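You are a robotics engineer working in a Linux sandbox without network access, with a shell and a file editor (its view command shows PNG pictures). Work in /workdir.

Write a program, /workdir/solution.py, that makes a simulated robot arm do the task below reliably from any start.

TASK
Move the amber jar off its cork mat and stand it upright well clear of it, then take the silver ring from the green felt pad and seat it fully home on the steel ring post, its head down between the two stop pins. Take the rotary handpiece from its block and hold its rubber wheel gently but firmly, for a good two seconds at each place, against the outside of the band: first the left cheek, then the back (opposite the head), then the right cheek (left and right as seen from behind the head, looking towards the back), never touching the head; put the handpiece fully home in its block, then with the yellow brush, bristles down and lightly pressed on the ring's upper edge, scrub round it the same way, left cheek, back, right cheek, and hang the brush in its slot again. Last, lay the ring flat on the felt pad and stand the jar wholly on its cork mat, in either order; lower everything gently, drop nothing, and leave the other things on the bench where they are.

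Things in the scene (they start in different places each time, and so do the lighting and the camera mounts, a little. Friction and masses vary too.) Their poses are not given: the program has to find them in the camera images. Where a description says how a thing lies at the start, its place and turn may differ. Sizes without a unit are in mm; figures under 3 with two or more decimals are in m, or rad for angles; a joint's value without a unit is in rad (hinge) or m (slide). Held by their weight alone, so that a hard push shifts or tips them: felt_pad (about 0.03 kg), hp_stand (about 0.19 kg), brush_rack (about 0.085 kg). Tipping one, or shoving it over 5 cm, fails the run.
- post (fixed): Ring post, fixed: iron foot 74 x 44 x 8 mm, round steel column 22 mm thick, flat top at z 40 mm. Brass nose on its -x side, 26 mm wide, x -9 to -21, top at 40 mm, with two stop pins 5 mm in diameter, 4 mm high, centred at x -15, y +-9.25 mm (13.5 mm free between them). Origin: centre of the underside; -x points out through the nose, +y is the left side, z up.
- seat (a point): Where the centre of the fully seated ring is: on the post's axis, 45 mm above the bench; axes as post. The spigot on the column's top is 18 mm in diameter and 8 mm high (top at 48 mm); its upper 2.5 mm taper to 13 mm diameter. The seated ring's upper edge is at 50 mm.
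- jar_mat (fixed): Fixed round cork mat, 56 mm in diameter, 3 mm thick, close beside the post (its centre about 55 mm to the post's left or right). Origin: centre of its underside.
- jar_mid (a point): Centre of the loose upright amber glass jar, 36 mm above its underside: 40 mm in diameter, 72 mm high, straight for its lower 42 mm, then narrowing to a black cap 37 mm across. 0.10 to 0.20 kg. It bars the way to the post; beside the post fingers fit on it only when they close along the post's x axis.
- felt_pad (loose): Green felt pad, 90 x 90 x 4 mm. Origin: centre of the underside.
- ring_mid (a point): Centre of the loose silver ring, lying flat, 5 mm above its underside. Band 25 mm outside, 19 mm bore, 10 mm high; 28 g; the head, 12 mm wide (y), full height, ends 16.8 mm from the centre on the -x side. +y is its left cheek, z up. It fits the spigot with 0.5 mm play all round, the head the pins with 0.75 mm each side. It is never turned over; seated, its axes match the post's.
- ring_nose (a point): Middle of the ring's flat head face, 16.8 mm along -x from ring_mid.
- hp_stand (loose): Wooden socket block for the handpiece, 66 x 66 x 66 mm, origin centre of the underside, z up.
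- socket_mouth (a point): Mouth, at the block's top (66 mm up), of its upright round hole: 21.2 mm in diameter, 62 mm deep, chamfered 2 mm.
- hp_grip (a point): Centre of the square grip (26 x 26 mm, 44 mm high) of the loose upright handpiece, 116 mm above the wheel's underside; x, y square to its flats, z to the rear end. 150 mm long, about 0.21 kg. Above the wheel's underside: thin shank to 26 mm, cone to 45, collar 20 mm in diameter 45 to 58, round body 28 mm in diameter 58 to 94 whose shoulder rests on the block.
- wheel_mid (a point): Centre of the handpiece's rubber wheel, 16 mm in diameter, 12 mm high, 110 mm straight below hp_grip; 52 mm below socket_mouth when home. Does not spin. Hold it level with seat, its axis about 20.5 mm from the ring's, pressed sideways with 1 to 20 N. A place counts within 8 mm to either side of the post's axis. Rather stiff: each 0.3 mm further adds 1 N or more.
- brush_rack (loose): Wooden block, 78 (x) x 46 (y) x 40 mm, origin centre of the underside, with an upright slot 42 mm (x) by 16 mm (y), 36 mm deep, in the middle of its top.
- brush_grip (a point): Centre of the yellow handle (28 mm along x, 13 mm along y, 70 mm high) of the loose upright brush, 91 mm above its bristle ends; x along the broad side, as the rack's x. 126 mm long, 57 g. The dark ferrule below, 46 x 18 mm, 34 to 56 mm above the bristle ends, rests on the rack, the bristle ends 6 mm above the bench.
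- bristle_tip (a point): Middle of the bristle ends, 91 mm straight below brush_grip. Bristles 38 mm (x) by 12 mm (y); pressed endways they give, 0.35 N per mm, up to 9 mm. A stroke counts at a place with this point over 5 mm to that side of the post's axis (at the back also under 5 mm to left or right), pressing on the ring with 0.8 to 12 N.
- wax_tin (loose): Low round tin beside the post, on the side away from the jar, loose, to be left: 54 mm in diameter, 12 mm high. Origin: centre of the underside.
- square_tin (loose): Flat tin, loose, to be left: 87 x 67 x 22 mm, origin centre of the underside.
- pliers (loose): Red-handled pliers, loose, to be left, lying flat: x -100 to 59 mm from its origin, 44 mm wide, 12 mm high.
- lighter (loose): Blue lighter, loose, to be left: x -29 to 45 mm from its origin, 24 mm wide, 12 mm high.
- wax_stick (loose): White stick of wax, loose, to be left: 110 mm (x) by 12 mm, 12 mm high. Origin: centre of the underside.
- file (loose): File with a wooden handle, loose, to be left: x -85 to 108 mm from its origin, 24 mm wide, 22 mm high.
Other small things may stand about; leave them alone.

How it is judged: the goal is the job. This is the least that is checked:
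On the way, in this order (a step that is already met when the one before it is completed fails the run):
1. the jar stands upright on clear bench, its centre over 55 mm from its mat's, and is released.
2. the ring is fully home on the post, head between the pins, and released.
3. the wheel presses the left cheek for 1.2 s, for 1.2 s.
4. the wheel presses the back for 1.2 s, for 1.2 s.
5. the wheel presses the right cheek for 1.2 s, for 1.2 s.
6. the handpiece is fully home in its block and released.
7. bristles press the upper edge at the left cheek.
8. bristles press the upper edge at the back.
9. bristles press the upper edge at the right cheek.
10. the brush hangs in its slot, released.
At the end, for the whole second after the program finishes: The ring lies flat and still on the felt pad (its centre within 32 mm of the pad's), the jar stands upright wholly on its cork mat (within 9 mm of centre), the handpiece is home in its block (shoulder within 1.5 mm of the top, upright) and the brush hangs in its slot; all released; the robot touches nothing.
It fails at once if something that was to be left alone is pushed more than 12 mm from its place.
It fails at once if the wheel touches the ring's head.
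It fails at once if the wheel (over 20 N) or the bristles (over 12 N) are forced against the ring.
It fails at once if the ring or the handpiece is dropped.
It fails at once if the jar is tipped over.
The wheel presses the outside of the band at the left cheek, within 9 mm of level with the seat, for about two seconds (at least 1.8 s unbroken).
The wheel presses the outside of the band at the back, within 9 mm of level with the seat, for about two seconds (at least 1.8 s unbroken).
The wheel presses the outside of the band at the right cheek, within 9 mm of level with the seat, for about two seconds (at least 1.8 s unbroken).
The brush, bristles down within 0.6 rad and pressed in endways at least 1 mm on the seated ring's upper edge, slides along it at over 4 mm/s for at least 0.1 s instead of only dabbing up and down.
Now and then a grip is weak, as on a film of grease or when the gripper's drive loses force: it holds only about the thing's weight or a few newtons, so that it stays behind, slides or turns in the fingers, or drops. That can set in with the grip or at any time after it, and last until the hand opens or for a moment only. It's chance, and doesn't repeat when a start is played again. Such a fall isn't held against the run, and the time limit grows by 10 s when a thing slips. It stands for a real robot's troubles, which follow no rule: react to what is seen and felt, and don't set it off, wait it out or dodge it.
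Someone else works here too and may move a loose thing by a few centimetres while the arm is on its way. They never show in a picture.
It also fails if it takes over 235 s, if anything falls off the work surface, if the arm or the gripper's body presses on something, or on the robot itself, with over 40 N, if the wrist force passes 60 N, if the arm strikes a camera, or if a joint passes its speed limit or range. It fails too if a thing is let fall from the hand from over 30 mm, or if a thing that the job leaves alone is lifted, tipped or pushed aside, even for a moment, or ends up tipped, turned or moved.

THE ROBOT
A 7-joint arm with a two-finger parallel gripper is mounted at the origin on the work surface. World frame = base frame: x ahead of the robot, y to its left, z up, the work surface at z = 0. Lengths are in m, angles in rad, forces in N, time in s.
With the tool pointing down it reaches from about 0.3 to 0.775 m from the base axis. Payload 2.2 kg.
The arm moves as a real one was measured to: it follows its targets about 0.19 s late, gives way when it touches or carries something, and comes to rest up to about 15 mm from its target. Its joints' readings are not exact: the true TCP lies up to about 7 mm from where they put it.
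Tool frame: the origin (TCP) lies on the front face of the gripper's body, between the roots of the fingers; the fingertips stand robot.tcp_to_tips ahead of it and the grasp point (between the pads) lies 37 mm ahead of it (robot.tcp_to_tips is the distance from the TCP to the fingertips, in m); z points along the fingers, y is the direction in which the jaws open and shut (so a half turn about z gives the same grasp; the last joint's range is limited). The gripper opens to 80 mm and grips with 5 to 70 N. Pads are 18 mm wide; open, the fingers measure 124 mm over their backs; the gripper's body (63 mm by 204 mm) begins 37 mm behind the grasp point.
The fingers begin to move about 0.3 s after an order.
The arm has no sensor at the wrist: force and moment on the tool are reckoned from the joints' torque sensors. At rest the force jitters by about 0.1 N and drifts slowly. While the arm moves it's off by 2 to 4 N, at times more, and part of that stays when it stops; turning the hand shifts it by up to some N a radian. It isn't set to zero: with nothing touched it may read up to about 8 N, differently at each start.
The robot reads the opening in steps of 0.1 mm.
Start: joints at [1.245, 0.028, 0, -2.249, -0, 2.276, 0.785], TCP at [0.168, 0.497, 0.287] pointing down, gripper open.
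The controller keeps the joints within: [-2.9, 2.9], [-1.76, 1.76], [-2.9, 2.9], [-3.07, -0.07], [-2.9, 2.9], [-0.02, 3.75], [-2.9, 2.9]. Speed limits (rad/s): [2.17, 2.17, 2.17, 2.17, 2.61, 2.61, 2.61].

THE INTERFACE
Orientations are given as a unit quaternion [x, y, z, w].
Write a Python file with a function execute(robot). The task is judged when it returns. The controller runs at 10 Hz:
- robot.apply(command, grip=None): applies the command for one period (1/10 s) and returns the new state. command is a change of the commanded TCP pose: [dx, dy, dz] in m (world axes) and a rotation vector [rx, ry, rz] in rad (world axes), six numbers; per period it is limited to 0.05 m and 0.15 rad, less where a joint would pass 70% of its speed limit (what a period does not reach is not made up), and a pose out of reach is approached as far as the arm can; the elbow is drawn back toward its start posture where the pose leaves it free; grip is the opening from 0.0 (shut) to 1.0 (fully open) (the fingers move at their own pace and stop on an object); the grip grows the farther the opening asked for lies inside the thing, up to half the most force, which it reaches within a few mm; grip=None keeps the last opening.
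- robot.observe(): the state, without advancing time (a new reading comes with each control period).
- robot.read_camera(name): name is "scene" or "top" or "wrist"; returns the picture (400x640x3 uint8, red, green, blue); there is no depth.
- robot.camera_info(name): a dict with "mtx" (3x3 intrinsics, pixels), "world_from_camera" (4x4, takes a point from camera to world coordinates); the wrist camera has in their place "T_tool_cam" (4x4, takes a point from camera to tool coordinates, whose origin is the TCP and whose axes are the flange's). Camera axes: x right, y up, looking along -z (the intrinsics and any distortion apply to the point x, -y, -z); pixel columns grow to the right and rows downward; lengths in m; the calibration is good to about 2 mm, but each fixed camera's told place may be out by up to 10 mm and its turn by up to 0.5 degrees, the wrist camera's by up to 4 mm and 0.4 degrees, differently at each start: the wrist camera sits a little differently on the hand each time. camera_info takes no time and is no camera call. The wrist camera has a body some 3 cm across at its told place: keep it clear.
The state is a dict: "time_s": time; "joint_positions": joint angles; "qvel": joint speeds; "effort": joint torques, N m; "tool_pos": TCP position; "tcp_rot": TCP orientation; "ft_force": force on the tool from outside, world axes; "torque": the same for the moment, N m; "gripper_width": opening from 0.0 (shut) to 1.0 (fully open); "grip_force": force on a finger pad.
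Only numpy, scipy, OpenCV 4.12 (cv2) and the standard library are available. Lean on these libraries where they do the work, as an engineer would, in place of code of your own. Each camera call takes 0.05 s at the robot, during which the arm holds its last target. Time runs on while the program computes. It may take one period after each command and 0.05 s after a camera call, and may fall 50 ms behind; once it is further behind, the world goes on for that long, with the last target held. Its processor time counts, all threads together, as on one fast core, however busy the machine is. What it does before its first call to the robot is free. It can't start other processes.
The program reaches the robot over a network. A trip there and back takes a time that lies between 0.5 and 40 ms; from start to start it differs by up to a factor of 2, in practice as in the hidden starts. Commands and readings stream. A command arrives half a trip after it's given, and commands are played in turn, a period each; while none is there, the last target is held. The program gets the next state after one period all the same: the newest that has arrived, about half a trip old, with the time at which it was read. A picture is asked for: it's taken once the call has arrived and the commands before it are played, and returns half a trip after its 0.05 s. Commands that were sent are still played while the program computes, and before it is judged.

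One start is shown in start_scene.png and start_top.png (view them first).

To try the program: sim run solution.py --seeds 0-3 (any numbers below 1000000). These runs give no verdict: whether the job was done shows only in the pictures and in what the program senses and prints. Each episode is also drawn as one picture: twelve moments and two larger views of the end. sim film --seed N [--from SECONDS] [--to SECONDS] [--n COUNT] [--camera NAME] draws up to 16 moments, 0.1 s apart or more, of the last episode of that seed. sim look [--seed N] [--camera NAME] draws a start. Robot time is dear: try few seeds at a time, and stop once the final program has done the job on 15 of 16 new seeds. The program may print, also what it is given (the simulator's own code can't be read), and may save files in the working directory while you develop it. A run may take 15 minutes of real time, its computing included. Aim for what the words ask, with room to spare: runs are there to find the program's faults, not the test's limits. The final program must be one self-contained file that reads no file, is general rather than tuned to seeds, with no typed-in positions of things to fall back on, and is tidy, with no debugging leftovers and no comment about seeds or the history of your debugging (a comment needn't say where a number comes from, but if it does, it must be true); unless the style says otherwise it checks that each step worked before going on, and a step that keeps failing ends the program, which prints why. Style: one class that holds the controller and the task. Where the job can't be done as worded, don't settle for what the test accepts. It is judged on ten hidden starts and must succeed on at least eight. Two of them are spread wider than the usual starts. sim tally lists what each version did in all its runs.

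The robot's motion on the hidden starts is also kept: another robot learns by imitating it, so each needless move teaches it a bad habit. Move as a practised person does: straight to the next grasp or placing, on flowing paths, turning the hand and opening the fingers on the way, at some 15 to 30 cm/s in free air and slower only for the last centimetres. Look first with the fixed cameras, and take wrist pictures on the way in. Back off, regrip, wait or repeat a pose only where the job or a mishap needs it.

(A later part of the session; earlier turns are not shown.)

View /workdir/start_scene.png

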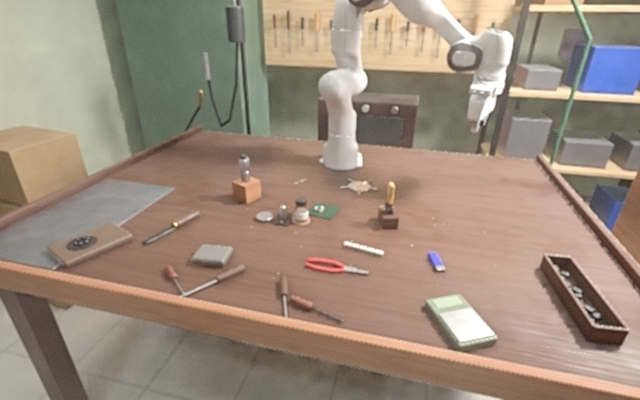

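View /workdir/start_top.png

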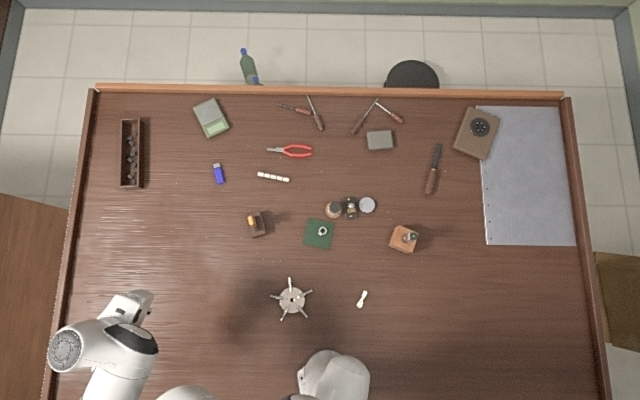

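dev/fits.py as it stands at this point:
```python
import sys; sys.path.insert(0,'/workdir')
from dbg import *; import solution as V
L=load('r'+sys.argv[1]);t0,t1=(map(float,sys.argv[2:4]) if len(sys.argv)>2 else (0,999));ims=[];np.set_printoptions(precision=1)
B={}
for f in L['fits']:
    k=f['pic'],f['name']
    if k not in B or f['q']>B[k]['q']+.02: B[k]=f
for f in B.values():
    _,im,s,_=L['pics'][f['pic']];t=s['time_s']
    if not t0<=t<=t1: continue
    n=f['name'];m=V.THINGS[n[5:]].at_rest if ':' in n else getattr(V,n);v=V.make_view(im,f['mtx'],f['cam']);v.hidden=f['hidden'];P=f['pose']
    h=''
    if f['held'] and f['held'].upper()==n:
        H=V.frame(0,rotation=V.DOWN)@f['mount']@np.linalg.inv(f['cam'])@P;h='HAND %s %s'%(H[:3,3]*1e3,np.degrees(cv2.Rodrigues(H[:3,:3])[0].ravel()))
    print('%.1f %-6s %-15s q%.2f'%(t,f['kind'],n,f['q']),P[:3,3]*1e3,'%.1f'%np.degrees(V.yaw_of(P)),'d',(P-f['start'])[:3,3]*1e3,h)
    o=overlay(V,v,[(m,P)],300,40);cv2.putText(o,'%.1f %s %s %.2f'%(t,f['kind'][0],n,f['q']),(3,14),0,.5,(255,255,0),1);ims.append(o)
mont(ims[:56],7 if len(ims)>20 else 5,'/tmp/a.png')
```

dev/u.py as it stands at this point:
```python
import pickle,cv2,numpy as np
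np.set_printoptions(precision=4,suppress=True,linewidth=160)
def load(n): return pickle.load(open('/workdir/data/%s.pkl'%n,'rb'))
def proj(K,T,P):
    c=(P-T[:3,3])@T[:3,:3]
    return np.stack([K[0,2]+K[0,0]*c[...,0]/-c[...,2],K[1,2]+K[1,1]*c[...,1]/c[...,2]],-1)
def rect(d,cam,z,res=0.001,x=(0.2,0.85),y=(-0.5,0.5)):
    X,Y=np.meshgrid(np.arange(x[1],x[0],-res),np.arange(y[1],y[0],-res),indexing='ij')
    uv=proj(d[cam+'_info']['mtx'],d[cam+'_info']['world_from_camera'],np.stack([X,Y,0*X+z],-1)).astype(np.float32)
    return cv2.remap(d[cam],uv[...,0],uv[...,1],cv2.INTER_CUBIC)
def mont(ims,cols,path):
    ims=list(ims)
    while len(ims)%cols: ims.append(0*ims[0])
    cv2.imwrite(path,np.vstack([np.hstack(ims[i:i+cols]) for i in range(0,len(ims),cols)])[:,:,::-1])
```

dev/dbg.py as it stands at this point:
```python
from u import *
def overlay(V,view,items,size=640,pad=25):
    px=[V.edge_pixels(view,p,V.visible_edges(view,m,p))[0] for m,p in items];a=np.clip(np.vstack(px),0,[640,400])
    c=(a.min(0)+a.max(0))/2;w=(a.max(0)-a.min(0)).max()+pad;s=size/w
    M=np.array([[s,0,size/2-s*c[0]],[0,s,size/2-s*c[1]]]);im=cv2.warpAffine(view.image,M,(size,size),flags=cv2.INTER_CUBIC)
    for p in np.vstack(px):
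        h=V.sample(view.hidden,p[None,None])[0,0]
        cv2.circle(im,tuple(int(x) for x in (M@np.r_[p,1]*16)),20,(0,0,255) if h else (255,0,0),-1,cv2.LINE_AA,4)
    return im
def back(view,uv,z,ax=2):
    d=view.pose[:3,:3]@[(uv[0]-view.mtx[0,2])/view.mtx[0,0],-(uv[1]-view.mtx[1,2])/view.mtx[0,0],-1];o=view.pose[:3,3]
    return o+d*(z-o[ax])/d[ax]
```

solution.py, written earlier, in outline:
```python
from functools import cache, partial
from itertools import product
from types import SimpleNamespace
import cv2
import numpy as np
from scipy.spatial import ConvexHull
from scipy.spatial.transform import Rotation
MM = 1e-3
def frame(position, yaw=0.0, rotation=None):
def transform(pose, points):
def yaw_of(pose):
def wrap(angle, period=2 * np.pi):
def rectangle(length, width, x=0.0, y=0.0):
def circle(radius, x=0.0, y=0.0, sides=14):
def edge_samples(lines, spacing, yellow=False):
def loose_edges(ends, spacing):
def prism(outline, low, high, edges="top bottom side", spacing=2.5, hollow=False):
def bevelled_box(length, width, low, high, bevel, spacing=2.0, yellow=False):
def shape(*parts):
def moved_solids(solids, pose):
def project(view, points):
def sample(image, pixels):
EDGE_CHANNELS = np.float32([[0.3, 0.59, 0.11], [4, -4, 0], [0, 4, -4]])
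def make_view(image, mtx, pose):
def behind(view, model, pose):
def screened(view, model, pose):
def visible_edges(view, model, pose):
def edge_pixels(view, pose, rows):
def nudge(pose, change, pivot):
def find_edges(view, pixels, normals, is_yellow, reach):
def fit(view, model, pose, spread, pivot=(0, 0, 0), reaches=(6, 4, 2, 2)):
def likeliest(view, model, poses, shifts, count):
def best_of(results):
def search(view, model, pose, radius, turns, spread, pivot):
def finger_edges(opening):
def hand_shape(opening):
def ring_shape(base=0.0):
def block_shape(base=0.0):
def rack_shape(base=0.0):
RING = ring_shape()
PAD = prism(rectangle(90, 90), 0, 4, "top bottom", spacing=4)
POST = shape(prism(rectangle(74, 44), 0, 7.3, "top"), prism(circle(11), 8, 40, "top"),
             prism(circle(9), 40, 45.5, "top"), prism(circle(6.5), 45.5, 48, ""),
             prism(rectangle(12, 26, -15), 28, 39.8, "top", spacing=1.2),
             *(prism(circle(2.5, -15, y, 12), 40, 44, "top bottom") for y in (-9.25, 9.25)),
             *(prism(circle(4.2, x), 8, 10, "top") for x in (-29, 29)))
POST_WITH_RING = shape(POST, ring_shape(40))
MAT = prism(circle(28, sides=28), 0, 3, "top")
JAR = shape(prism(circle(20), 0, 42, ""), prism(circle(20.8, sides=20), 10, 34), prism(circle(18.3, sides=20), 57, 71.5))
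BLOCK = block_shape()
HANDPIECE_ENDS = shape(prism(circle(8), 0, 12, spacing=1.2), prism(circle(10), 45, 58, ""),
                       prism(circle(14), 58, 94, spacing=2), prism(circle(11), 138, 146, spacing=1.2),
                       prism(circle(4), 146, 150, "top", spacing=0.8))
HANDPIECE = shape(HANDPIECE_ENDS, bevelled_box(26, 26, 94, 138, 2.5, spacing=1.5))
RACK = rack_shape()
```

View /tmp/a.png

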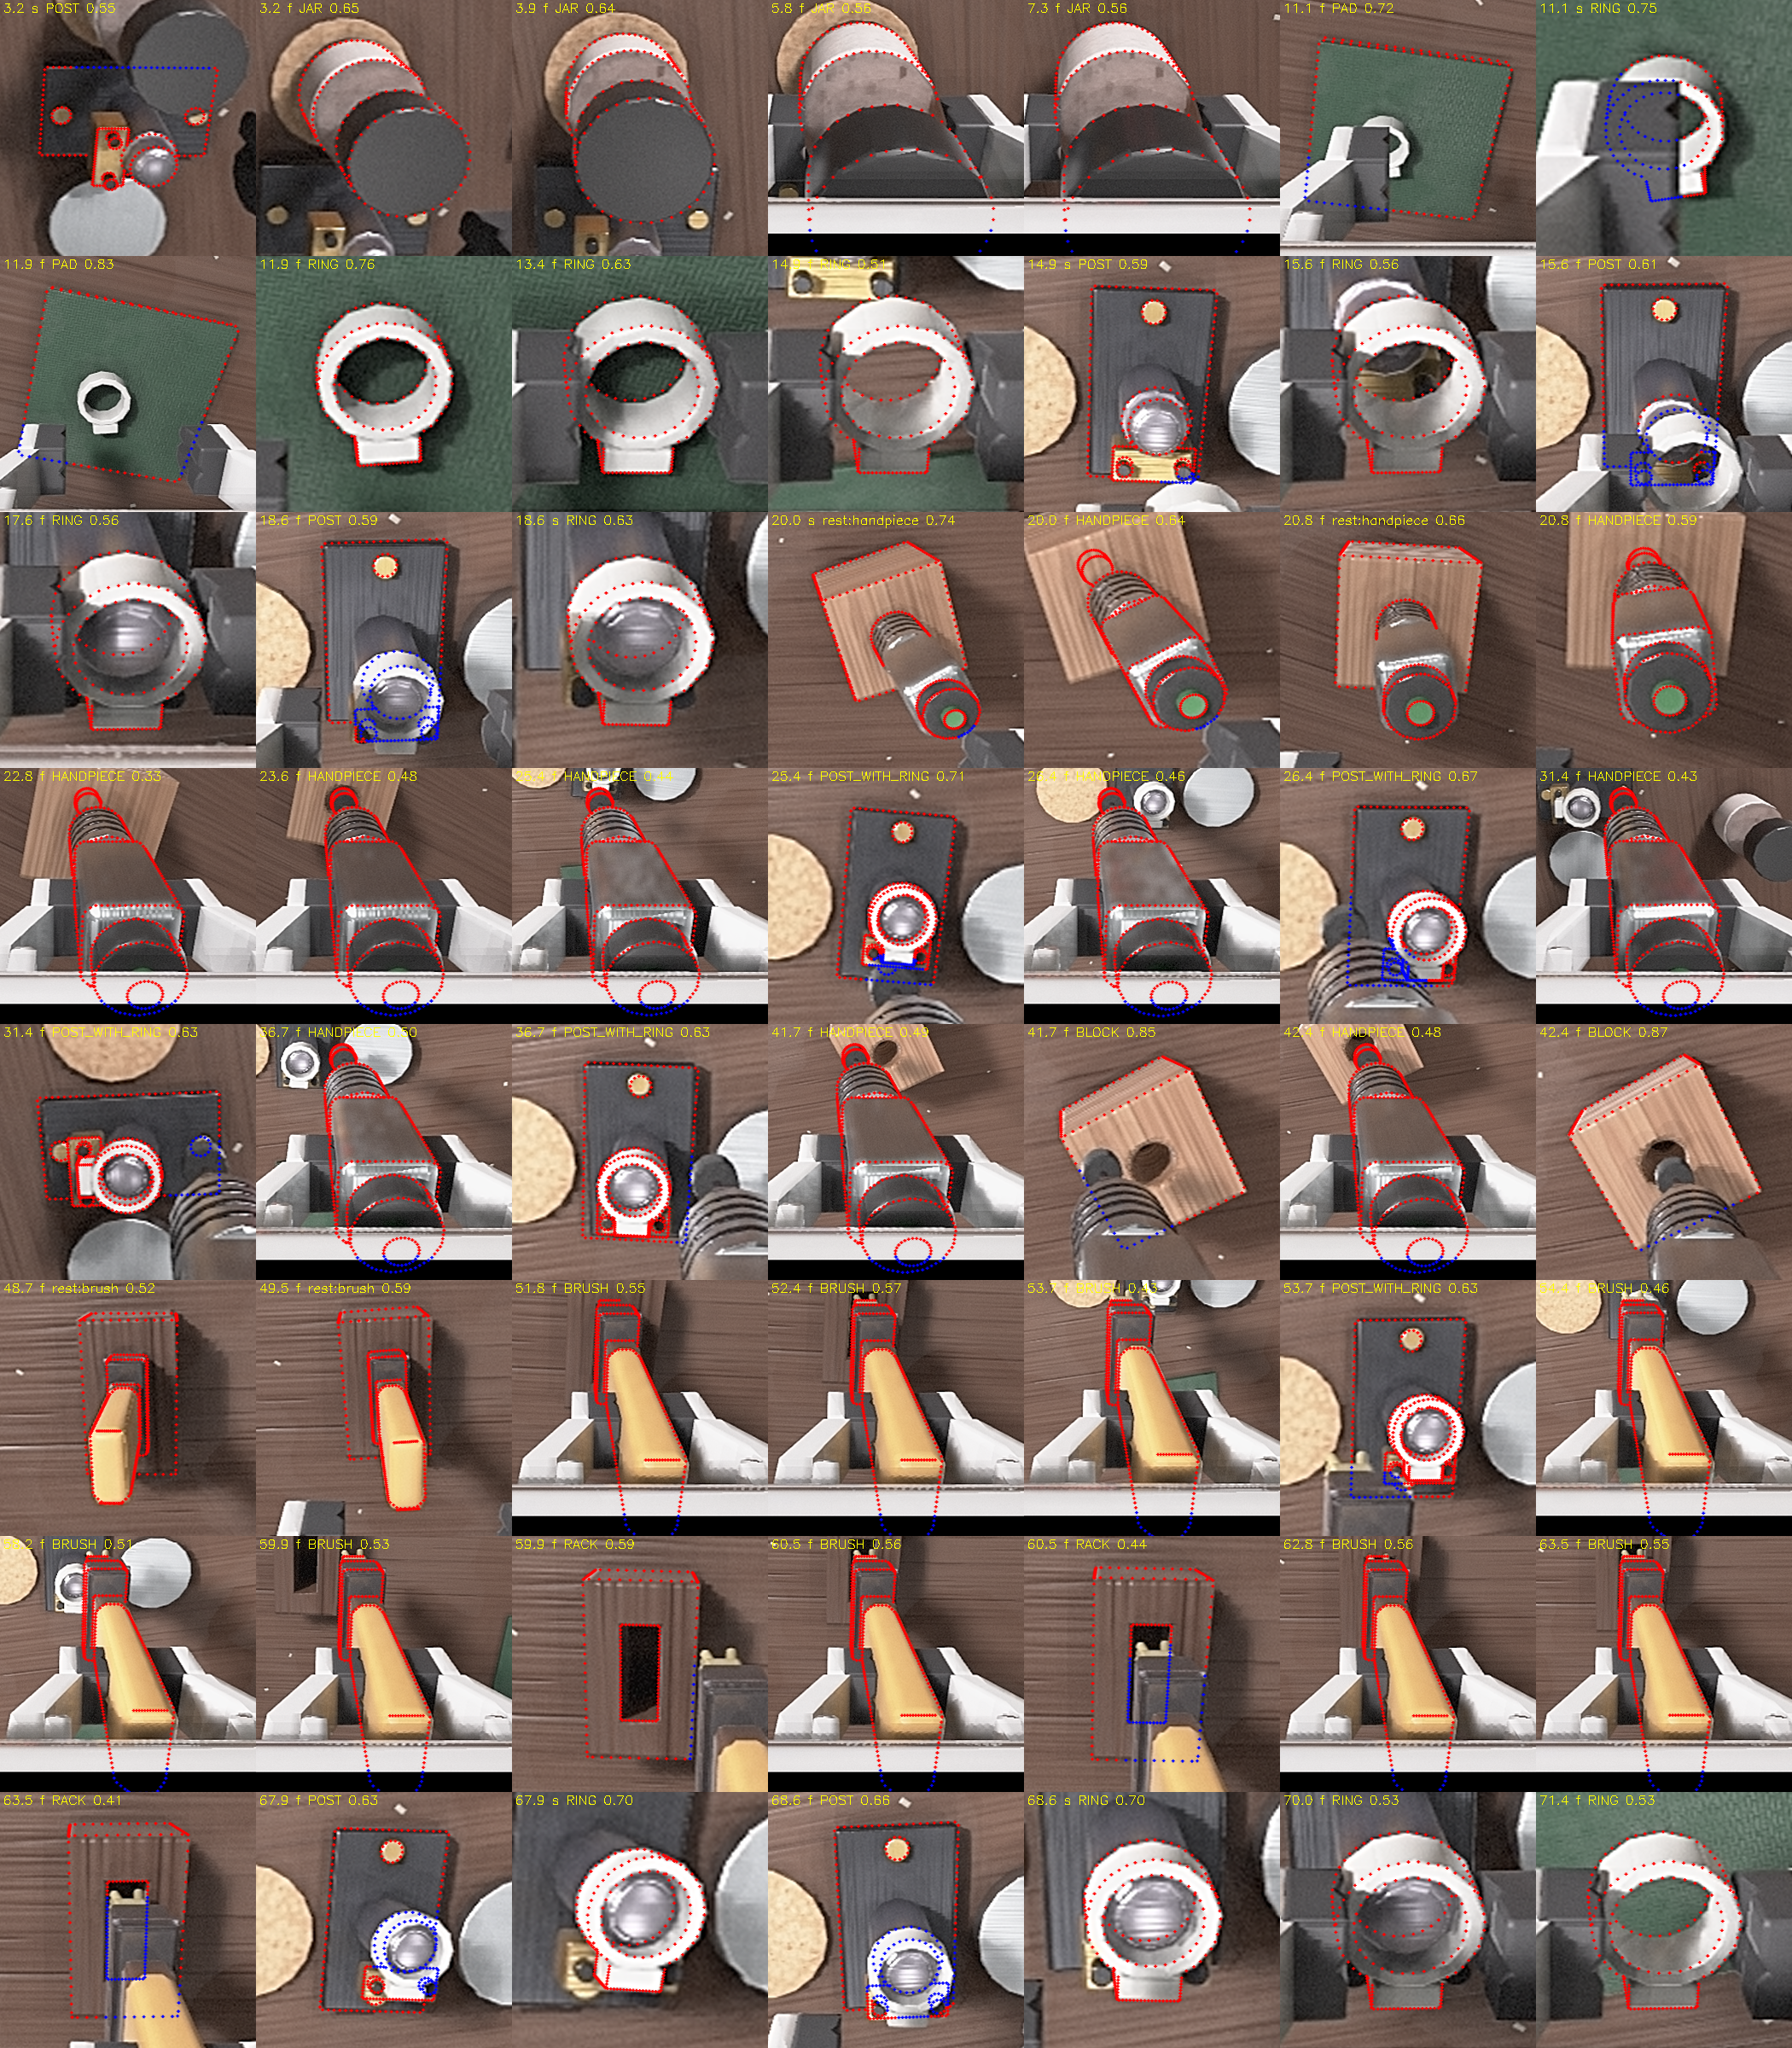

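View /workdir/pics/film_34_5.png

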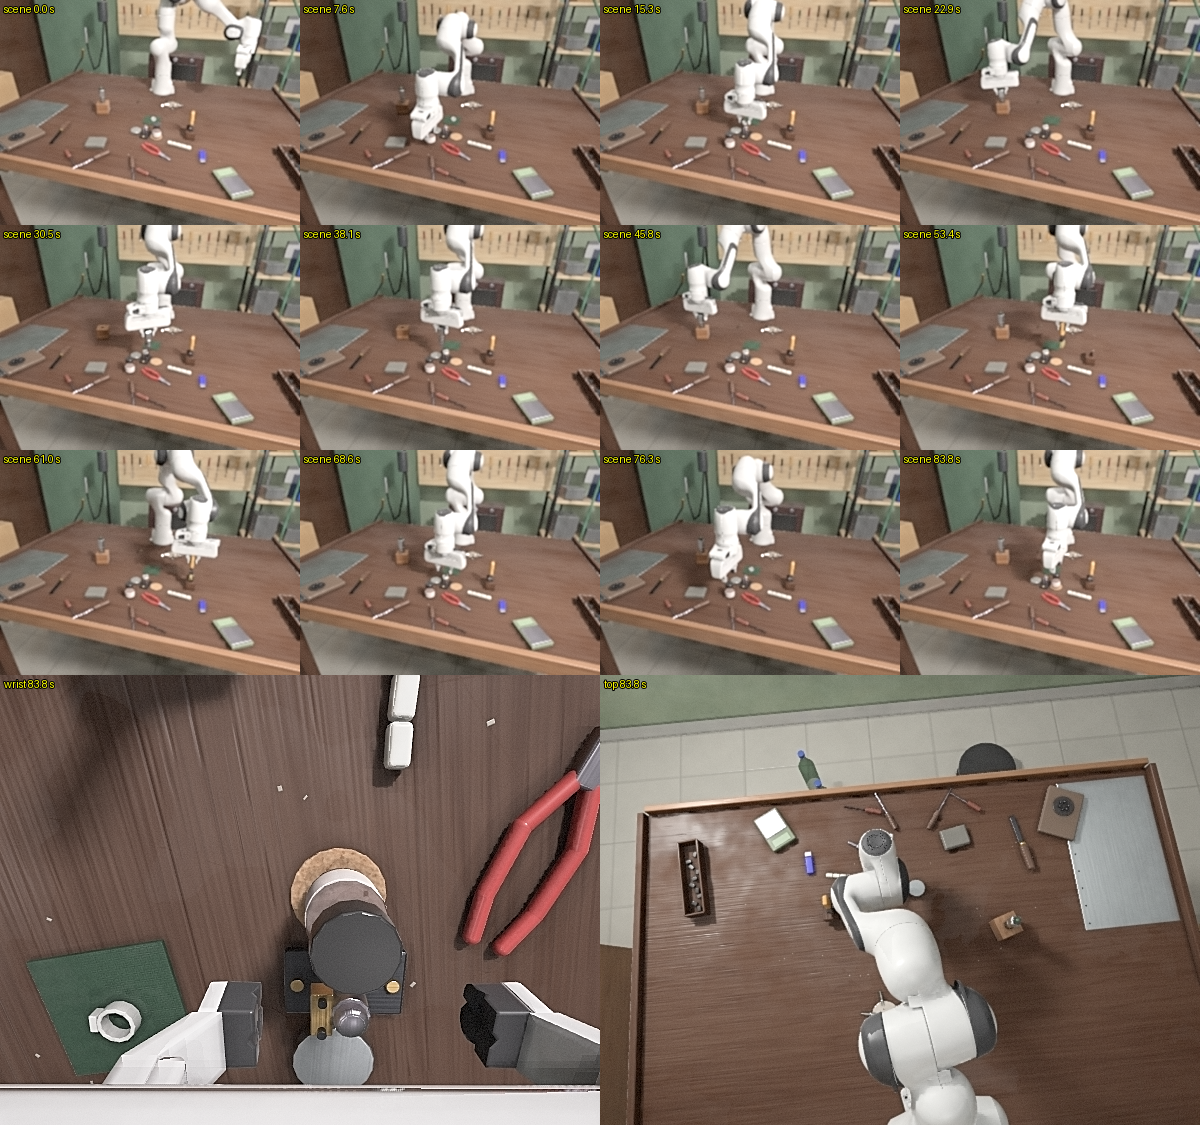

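```bash
cd /workdir/dev; ls; for s in 1 2 6 7; do echo seed $s; python3 fits.py $s 45 68 | grep -i -E "brush|rack"; done; cat > pp.py <<'E'
import sys
from u import *
for r in sys.argv[1:]:
    S=load('r'+r)['steps'];last=None
    for s,ref,ex,c,g,held,push,tc in S:
        if held!=last and (held or last) in('brush','handpiece'): print(r,'%.1f'%s['time_s'],held,(s['tool_pos']*1e3).round(1),np.degrees(ref[5]).round(1))
        last=held
E
python3 pp.py 1 2 5 6 7
cat > b1.py <<'E'
import sys; sys.path.insert(0,'/workdir')
from dbg import *; import solution as V
ims=[]
for r in '12567':
    L=load('r'+r);B={}
    for f in L['fits']:
        if f['name']=='BRUSH' and (f['pic'] not in B or f['q']>B[f['pic']]['q']+.03): B[f['pic']]=f
    for f in list(B.values())[1:7]:
        v=V.make_view(L['pics'][f['pic']][1],f['mtx'],f['cam']);m=V.shape(V.BRUSH);m.samples=m.samples[(m.samples[:,2]<.07)&(m.samples[:,0]>0)]
        ims.append(overlay(V,v,[(m,f['pose'])],330,30))
mont(ims,6,'/tmp/a.png')
E
python3 b1.py
```

View /tmp/a.png

```text
arm.npy
arm.py
build.sh
dbg.py
ed.py
fits.py
g2.py
g3.py
g4.py
g5.py
g6.py
g7.py
geo.py
go.sh
grip.py
hook.py
id2.py
ident.py
j.py
j2.py
j3.py
kin.py
lint.py
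logged.py
models.py
probe0.py
probe1.py
steps.py
t1.py
t2.py
t3.py
task.py
top.py
tune.py
tune2.py
u.py
vis.py
seed 1
49.4 fit    rest:brush      q0.60 [504.  267.7   9.1] 8.3 d [-1.9  0.4  1.6] 
50.1 fit    rest:brush      q0.56 [504.1 266.3  11.4] 13.2 d [ 1.9 -2.1  2.3] 
52.3 fit    BRUSH           q0.54 [502.8 268.2  10.6] 13.4 d [-0.9  0.6 -0.7] HAND [   0.2    0.8 -134.8] [ 0.4 -0.8  0.1]
52.8 fit    BRUSH           q0.54 [503.9 267.4  38.2] 13.3 d [0.3 0.8 0. ] HAND [   0.6    0.7 -134.8] [ 0.4 -1.1  0.1]
54.2 fit    BRUSH           q0.58 [584.1  44.7  82.8] 17.3 d [-0.7  0.5 -0.4] HAND [   0.1    0.7 -135.2] [ 0.3 -0.8  0.1]
54.8 fit    BRUSH           q0.57 [596.9  18.3  65.4] 18.4 d [-0.3  0.7 -0.2] HAND [   0.     0.7 -135.4] [ 0.4 -0.9  0.1]
58.7 fit    BRUSH           q0.55 [607.7  -1.6  47.7] 18.3 d [-0.1  0.6 -0. ] HAND [   0.1    0.7 -135.4] [ 0.3 -0.9  0.1]
60.6 fit    BRUSH           q0.57 [511.2 241.6  74.8] 14.0 d [0.6 0.9 0.5] HAND [   0.9    0.8 -134.9] [ 0.4 -1.4  0.1]
60.6 fit    RACK            q0.59 [504.3 265.3   4.7] 10.5 d [ 1.5 -2.9  0.1] 
61.1 fit    BRUSH           q0.54 [500.9 264.7  52.9] 11.0 d [-0.5  0.6 -0.1] HAND [   0.5    0.6 -135. ] [ 0.4 -1.1  0.1]
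61.1 fit    RACK            q0.62 [504.3 266.2   4.7] 11.7 d [0.  0.9 0. ] 
seed 2
50.3 search rest:brush      q0.70 [ 514.9 -279.7   12.1] 11.6 d [ 7.  -8.3  2.9] 
51.1 fit    rest:brush      q0.57 [ 513.  -283.1    9. ] 16.4 d [-1.3 -5.9 -3.1] 
53.4 fit    BRUSH           q0.68 [ 511.1 -277.6    7.8] 16.5 d [-0.  -0.2 -1. ] HAND [  -0.3   -0.2 -135.6] [-0.   0.6 -0. ]
53.9 fit    BRUSH           q0.66 [ 511.5 -277.    34.5] 16.5 d [-0.2 -0.5 -0.2] HAND [  -0.7   -0.4 -135.8] [-0.1  0.6 -0.1]
55.4 fit    BRUSH           q0.62 [606.1 -39.1  84.4] -11.8 d [ 1.3 -0.5  1.5] HAND [   0.7   -0.2 -134.3] [-0.1  0.1 -0. ]
56.1 fit    BRUSH           q0.63 [617.8 -14.8  63.4] -16.0 d [-0.  -0.3  0.1] HAND [   0.7   -0.3 -134.3] [-0.1  0.1 -0. ]
60.0 fit    BRUSH           q0.61 [614.6 -35.9  47.3] -16.2 d [ 0.2 -0.4  0.1] HAND [   1.1   -0.3 -134.2] [-0.1  0.  -0. ]
61.7 fit    BRUSH           q0.65 [ 517.3 -251.9   83.5] 12.5 d [ 2.2  0.1 -1.4] HAND [  -0.7   -0.4 -135.5] [-0.1  0.8 -0. ]
61.7 fit    RACK            q0.53 [ 513.  -277.9    1.9] 13.2 d [ 1.8 -0.3  0. ] 
62.5 fit    BRUSH           q0.65 [ 510.5 -277.2   50.7] 13.5 d [-0.1 -0.4 -0.3] HAND [  -0.6   -0.4 -135.7] [-0.1  0.6 -0.1]
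62.5 fit    RACK            q0.48 [ 512.5 -278.     1.9] 12.3 d [-0.5 -0.1  0. ] 
seed 6
49.4 fit    rest:brush      q0.58 [ 411.6 -305.9   11.2] -3.3 d [-3.5  0.   2.8] 
50.1 fit    rest:brush      q0.49 [ 409.4 -308.6   11.2] 2.2 d [-1.9 -4.6  0.1] 
52.3 fit    BRUSH           q0.57 [ 410.2 -303.1    9.2] 2.2 d [ 0.4 -0.2 -2. ] HAND [   0.3   -0.2 -136.4] [ 0.  -0.1  0. ]
52.9 fit    BRUSH           q0.55 [ 410.6 -302.8   37.8] 2.2 d [-0.2 -0.1  0.3] HAND [   0.1   -0.1 -136.1] [0.  0.1 0. ]
54.3 fit    BRUSH           q0.55 [ 526.4 -100.2   82.4] -3.5 d [ 0.  -0.   0.3] HAND [   0.1   -0.  -135.8] [0.  0.2 0. ]
54.9 fit    BRUSH           q0.50 [542.3 -76.1  65.1] -5.1 d [-0.1 -0.   0.2] HAND [  -0.    -0.  -135.6] [0.  0.3 0. ]
58.8 fit    BRUSH           q0.50 [543.8 -97.2  47.8] -5.2 d [ 0.1 -0.1 -0.2] HAND [   0.1   -0.1 -135.8] [0.  0.2 0. ]
60.6 fit    BRUSH           q0.57 [ 422.2 -281.8   72.5] 1.2 d [ 0.  -0.1 -0.1] HAND [   0.1   -0.1 -136. ] [0.  0.1 0. ]
60.6 fit    RACK            q0.45 [ 409.8 -302.9    3.2] -2.7 d [-0.5  0.2 -0. ] 
61.2 fit    BRUSH           q0.57 [ 407.2 -301.7   51.8] -1.8 d [-0.  -0.1  0. ] HAND [   0.1   -0.1 -135.9] [ 0.   0.2 -0. ]
61.2 fit    RACK            q0.43 [ 409.2 -304.2    3.1] -2.7 d [-0.6 -1.3 -0.1] 
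seed 7
48.6 search rest:brush      q0.66 [ 449.3 -327.5    4.2] -24.9 d [ -3.4 -17.6  -4.5] 
49.4 search rest:brush      q0.58 [ 448.1 -326.7    8.1] -26.3 d [0.3 1.1 4. ] 
51.4 fit    BRUSH           q0.60 [ 448.3 -323.3    8.6] -26.3 d [-0.2  0.   0.5] HAND [   1.2   -0.1 -133.1] [-0.   0.1  0. ]
52.0 fit    BRUSH           q0.62 [ 449.2 -323.2   35.4] -26.2 d [-0.1  0.1  0. ] HAND [   1.1    0.  -133.1] [0.  0.1 0. ]
54.0 fit    BRUSH           q0.55 [527.6  65.4  82.1] -10.7 d [0.3 0.1 0.4] HAND [   1.3    0.1 -132.6] [0.  0.1 0. ]
54.6 fit    BRUSH           q0.56 [534.9  89.   66.1] -9.6 d [ 1.1 -0.   0.8] HAND [   2.4    0.2 -131.8] [ 0.1 -0.4  0. ]
58.6 fit    BRUSH           q0.53 [532.8  68.1  47.1] -9.3 d [ 0.3  0.3 -0.1] HAND [   2.6    0.3 -131.9] [ 0.1 -0.6  0.1]
60.9 fit    BRUSH           q0.61 [ 449.5 -299.3   69.1] -25.4 d [-0.   0.2 -0.1] HAND [   2.5    0.2 -132. ] [ 0.1 -0.6  0.1]
60.9 fit    RACK            q0.43 [ 449.5 -325.2    2.7] -26.6 d [ 1.2 -1.9  0. ] 
61.6 fit    BRUSH           q0.62 [ 445.7 -326.5   51.4] -26.7 d [-0.1  0.3 -0. ] HAND [   2.3    0.2 -132.1] [ 0.1 -0.5  0.1]
61.6 fit    RACK            q0.47 [ 448.6 -324.5    2.7] -27.7 d [-0.9  0.6 -0. ] 
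1 24.3 handpiece [ 536.  -265.   168.5] 61.1
1 46.1 None [ 536.7 -266.2  168.7] 18.0
1 52.4 brush [502.8 267.8 145.5] 13.2
1 63.7 None [503.9 265.6 145.4] 11.6
2 23.5 handpiece [587.  363.1 169.1] -14.3
2 46.7 None [588.1 362.  169. ] -15.5
2 53.5 brush [ 511.3 -277.8  143.5] 16.4
2 65.1 None [ 513.4 -277.9  143.4] 12.4
5 22.9 handpiece [ 446.4 -277.6  167.3] 30.0
5 45.4 None [ 446.2 -278.5  167.3] -9.8
5 51.9 brush [563.8 251.9 142.5] 4.2
5 65.8 None [566.  251.5 142.4] 2.1
6 23.1 handpiece [392.9 258.6 168. ] 2.9
6 46.0 None [394.4 257.6 167.9] -4.5
6 52.4 brush [ 409.8 -303.4  145.6] 2.2
6 63.6 None [ 408.9 -304.   145.5] -2.7
7 23.3 handpiece [461.9 251.5 168.5] 3.4
7 45.2 None [463.3 250.  168.5] -9.9
7 51.5 brush [ 447.3 -323.3  142. ] -26.3
7 64.1 None [ 447.  -323.8  141.5] -27.8
```

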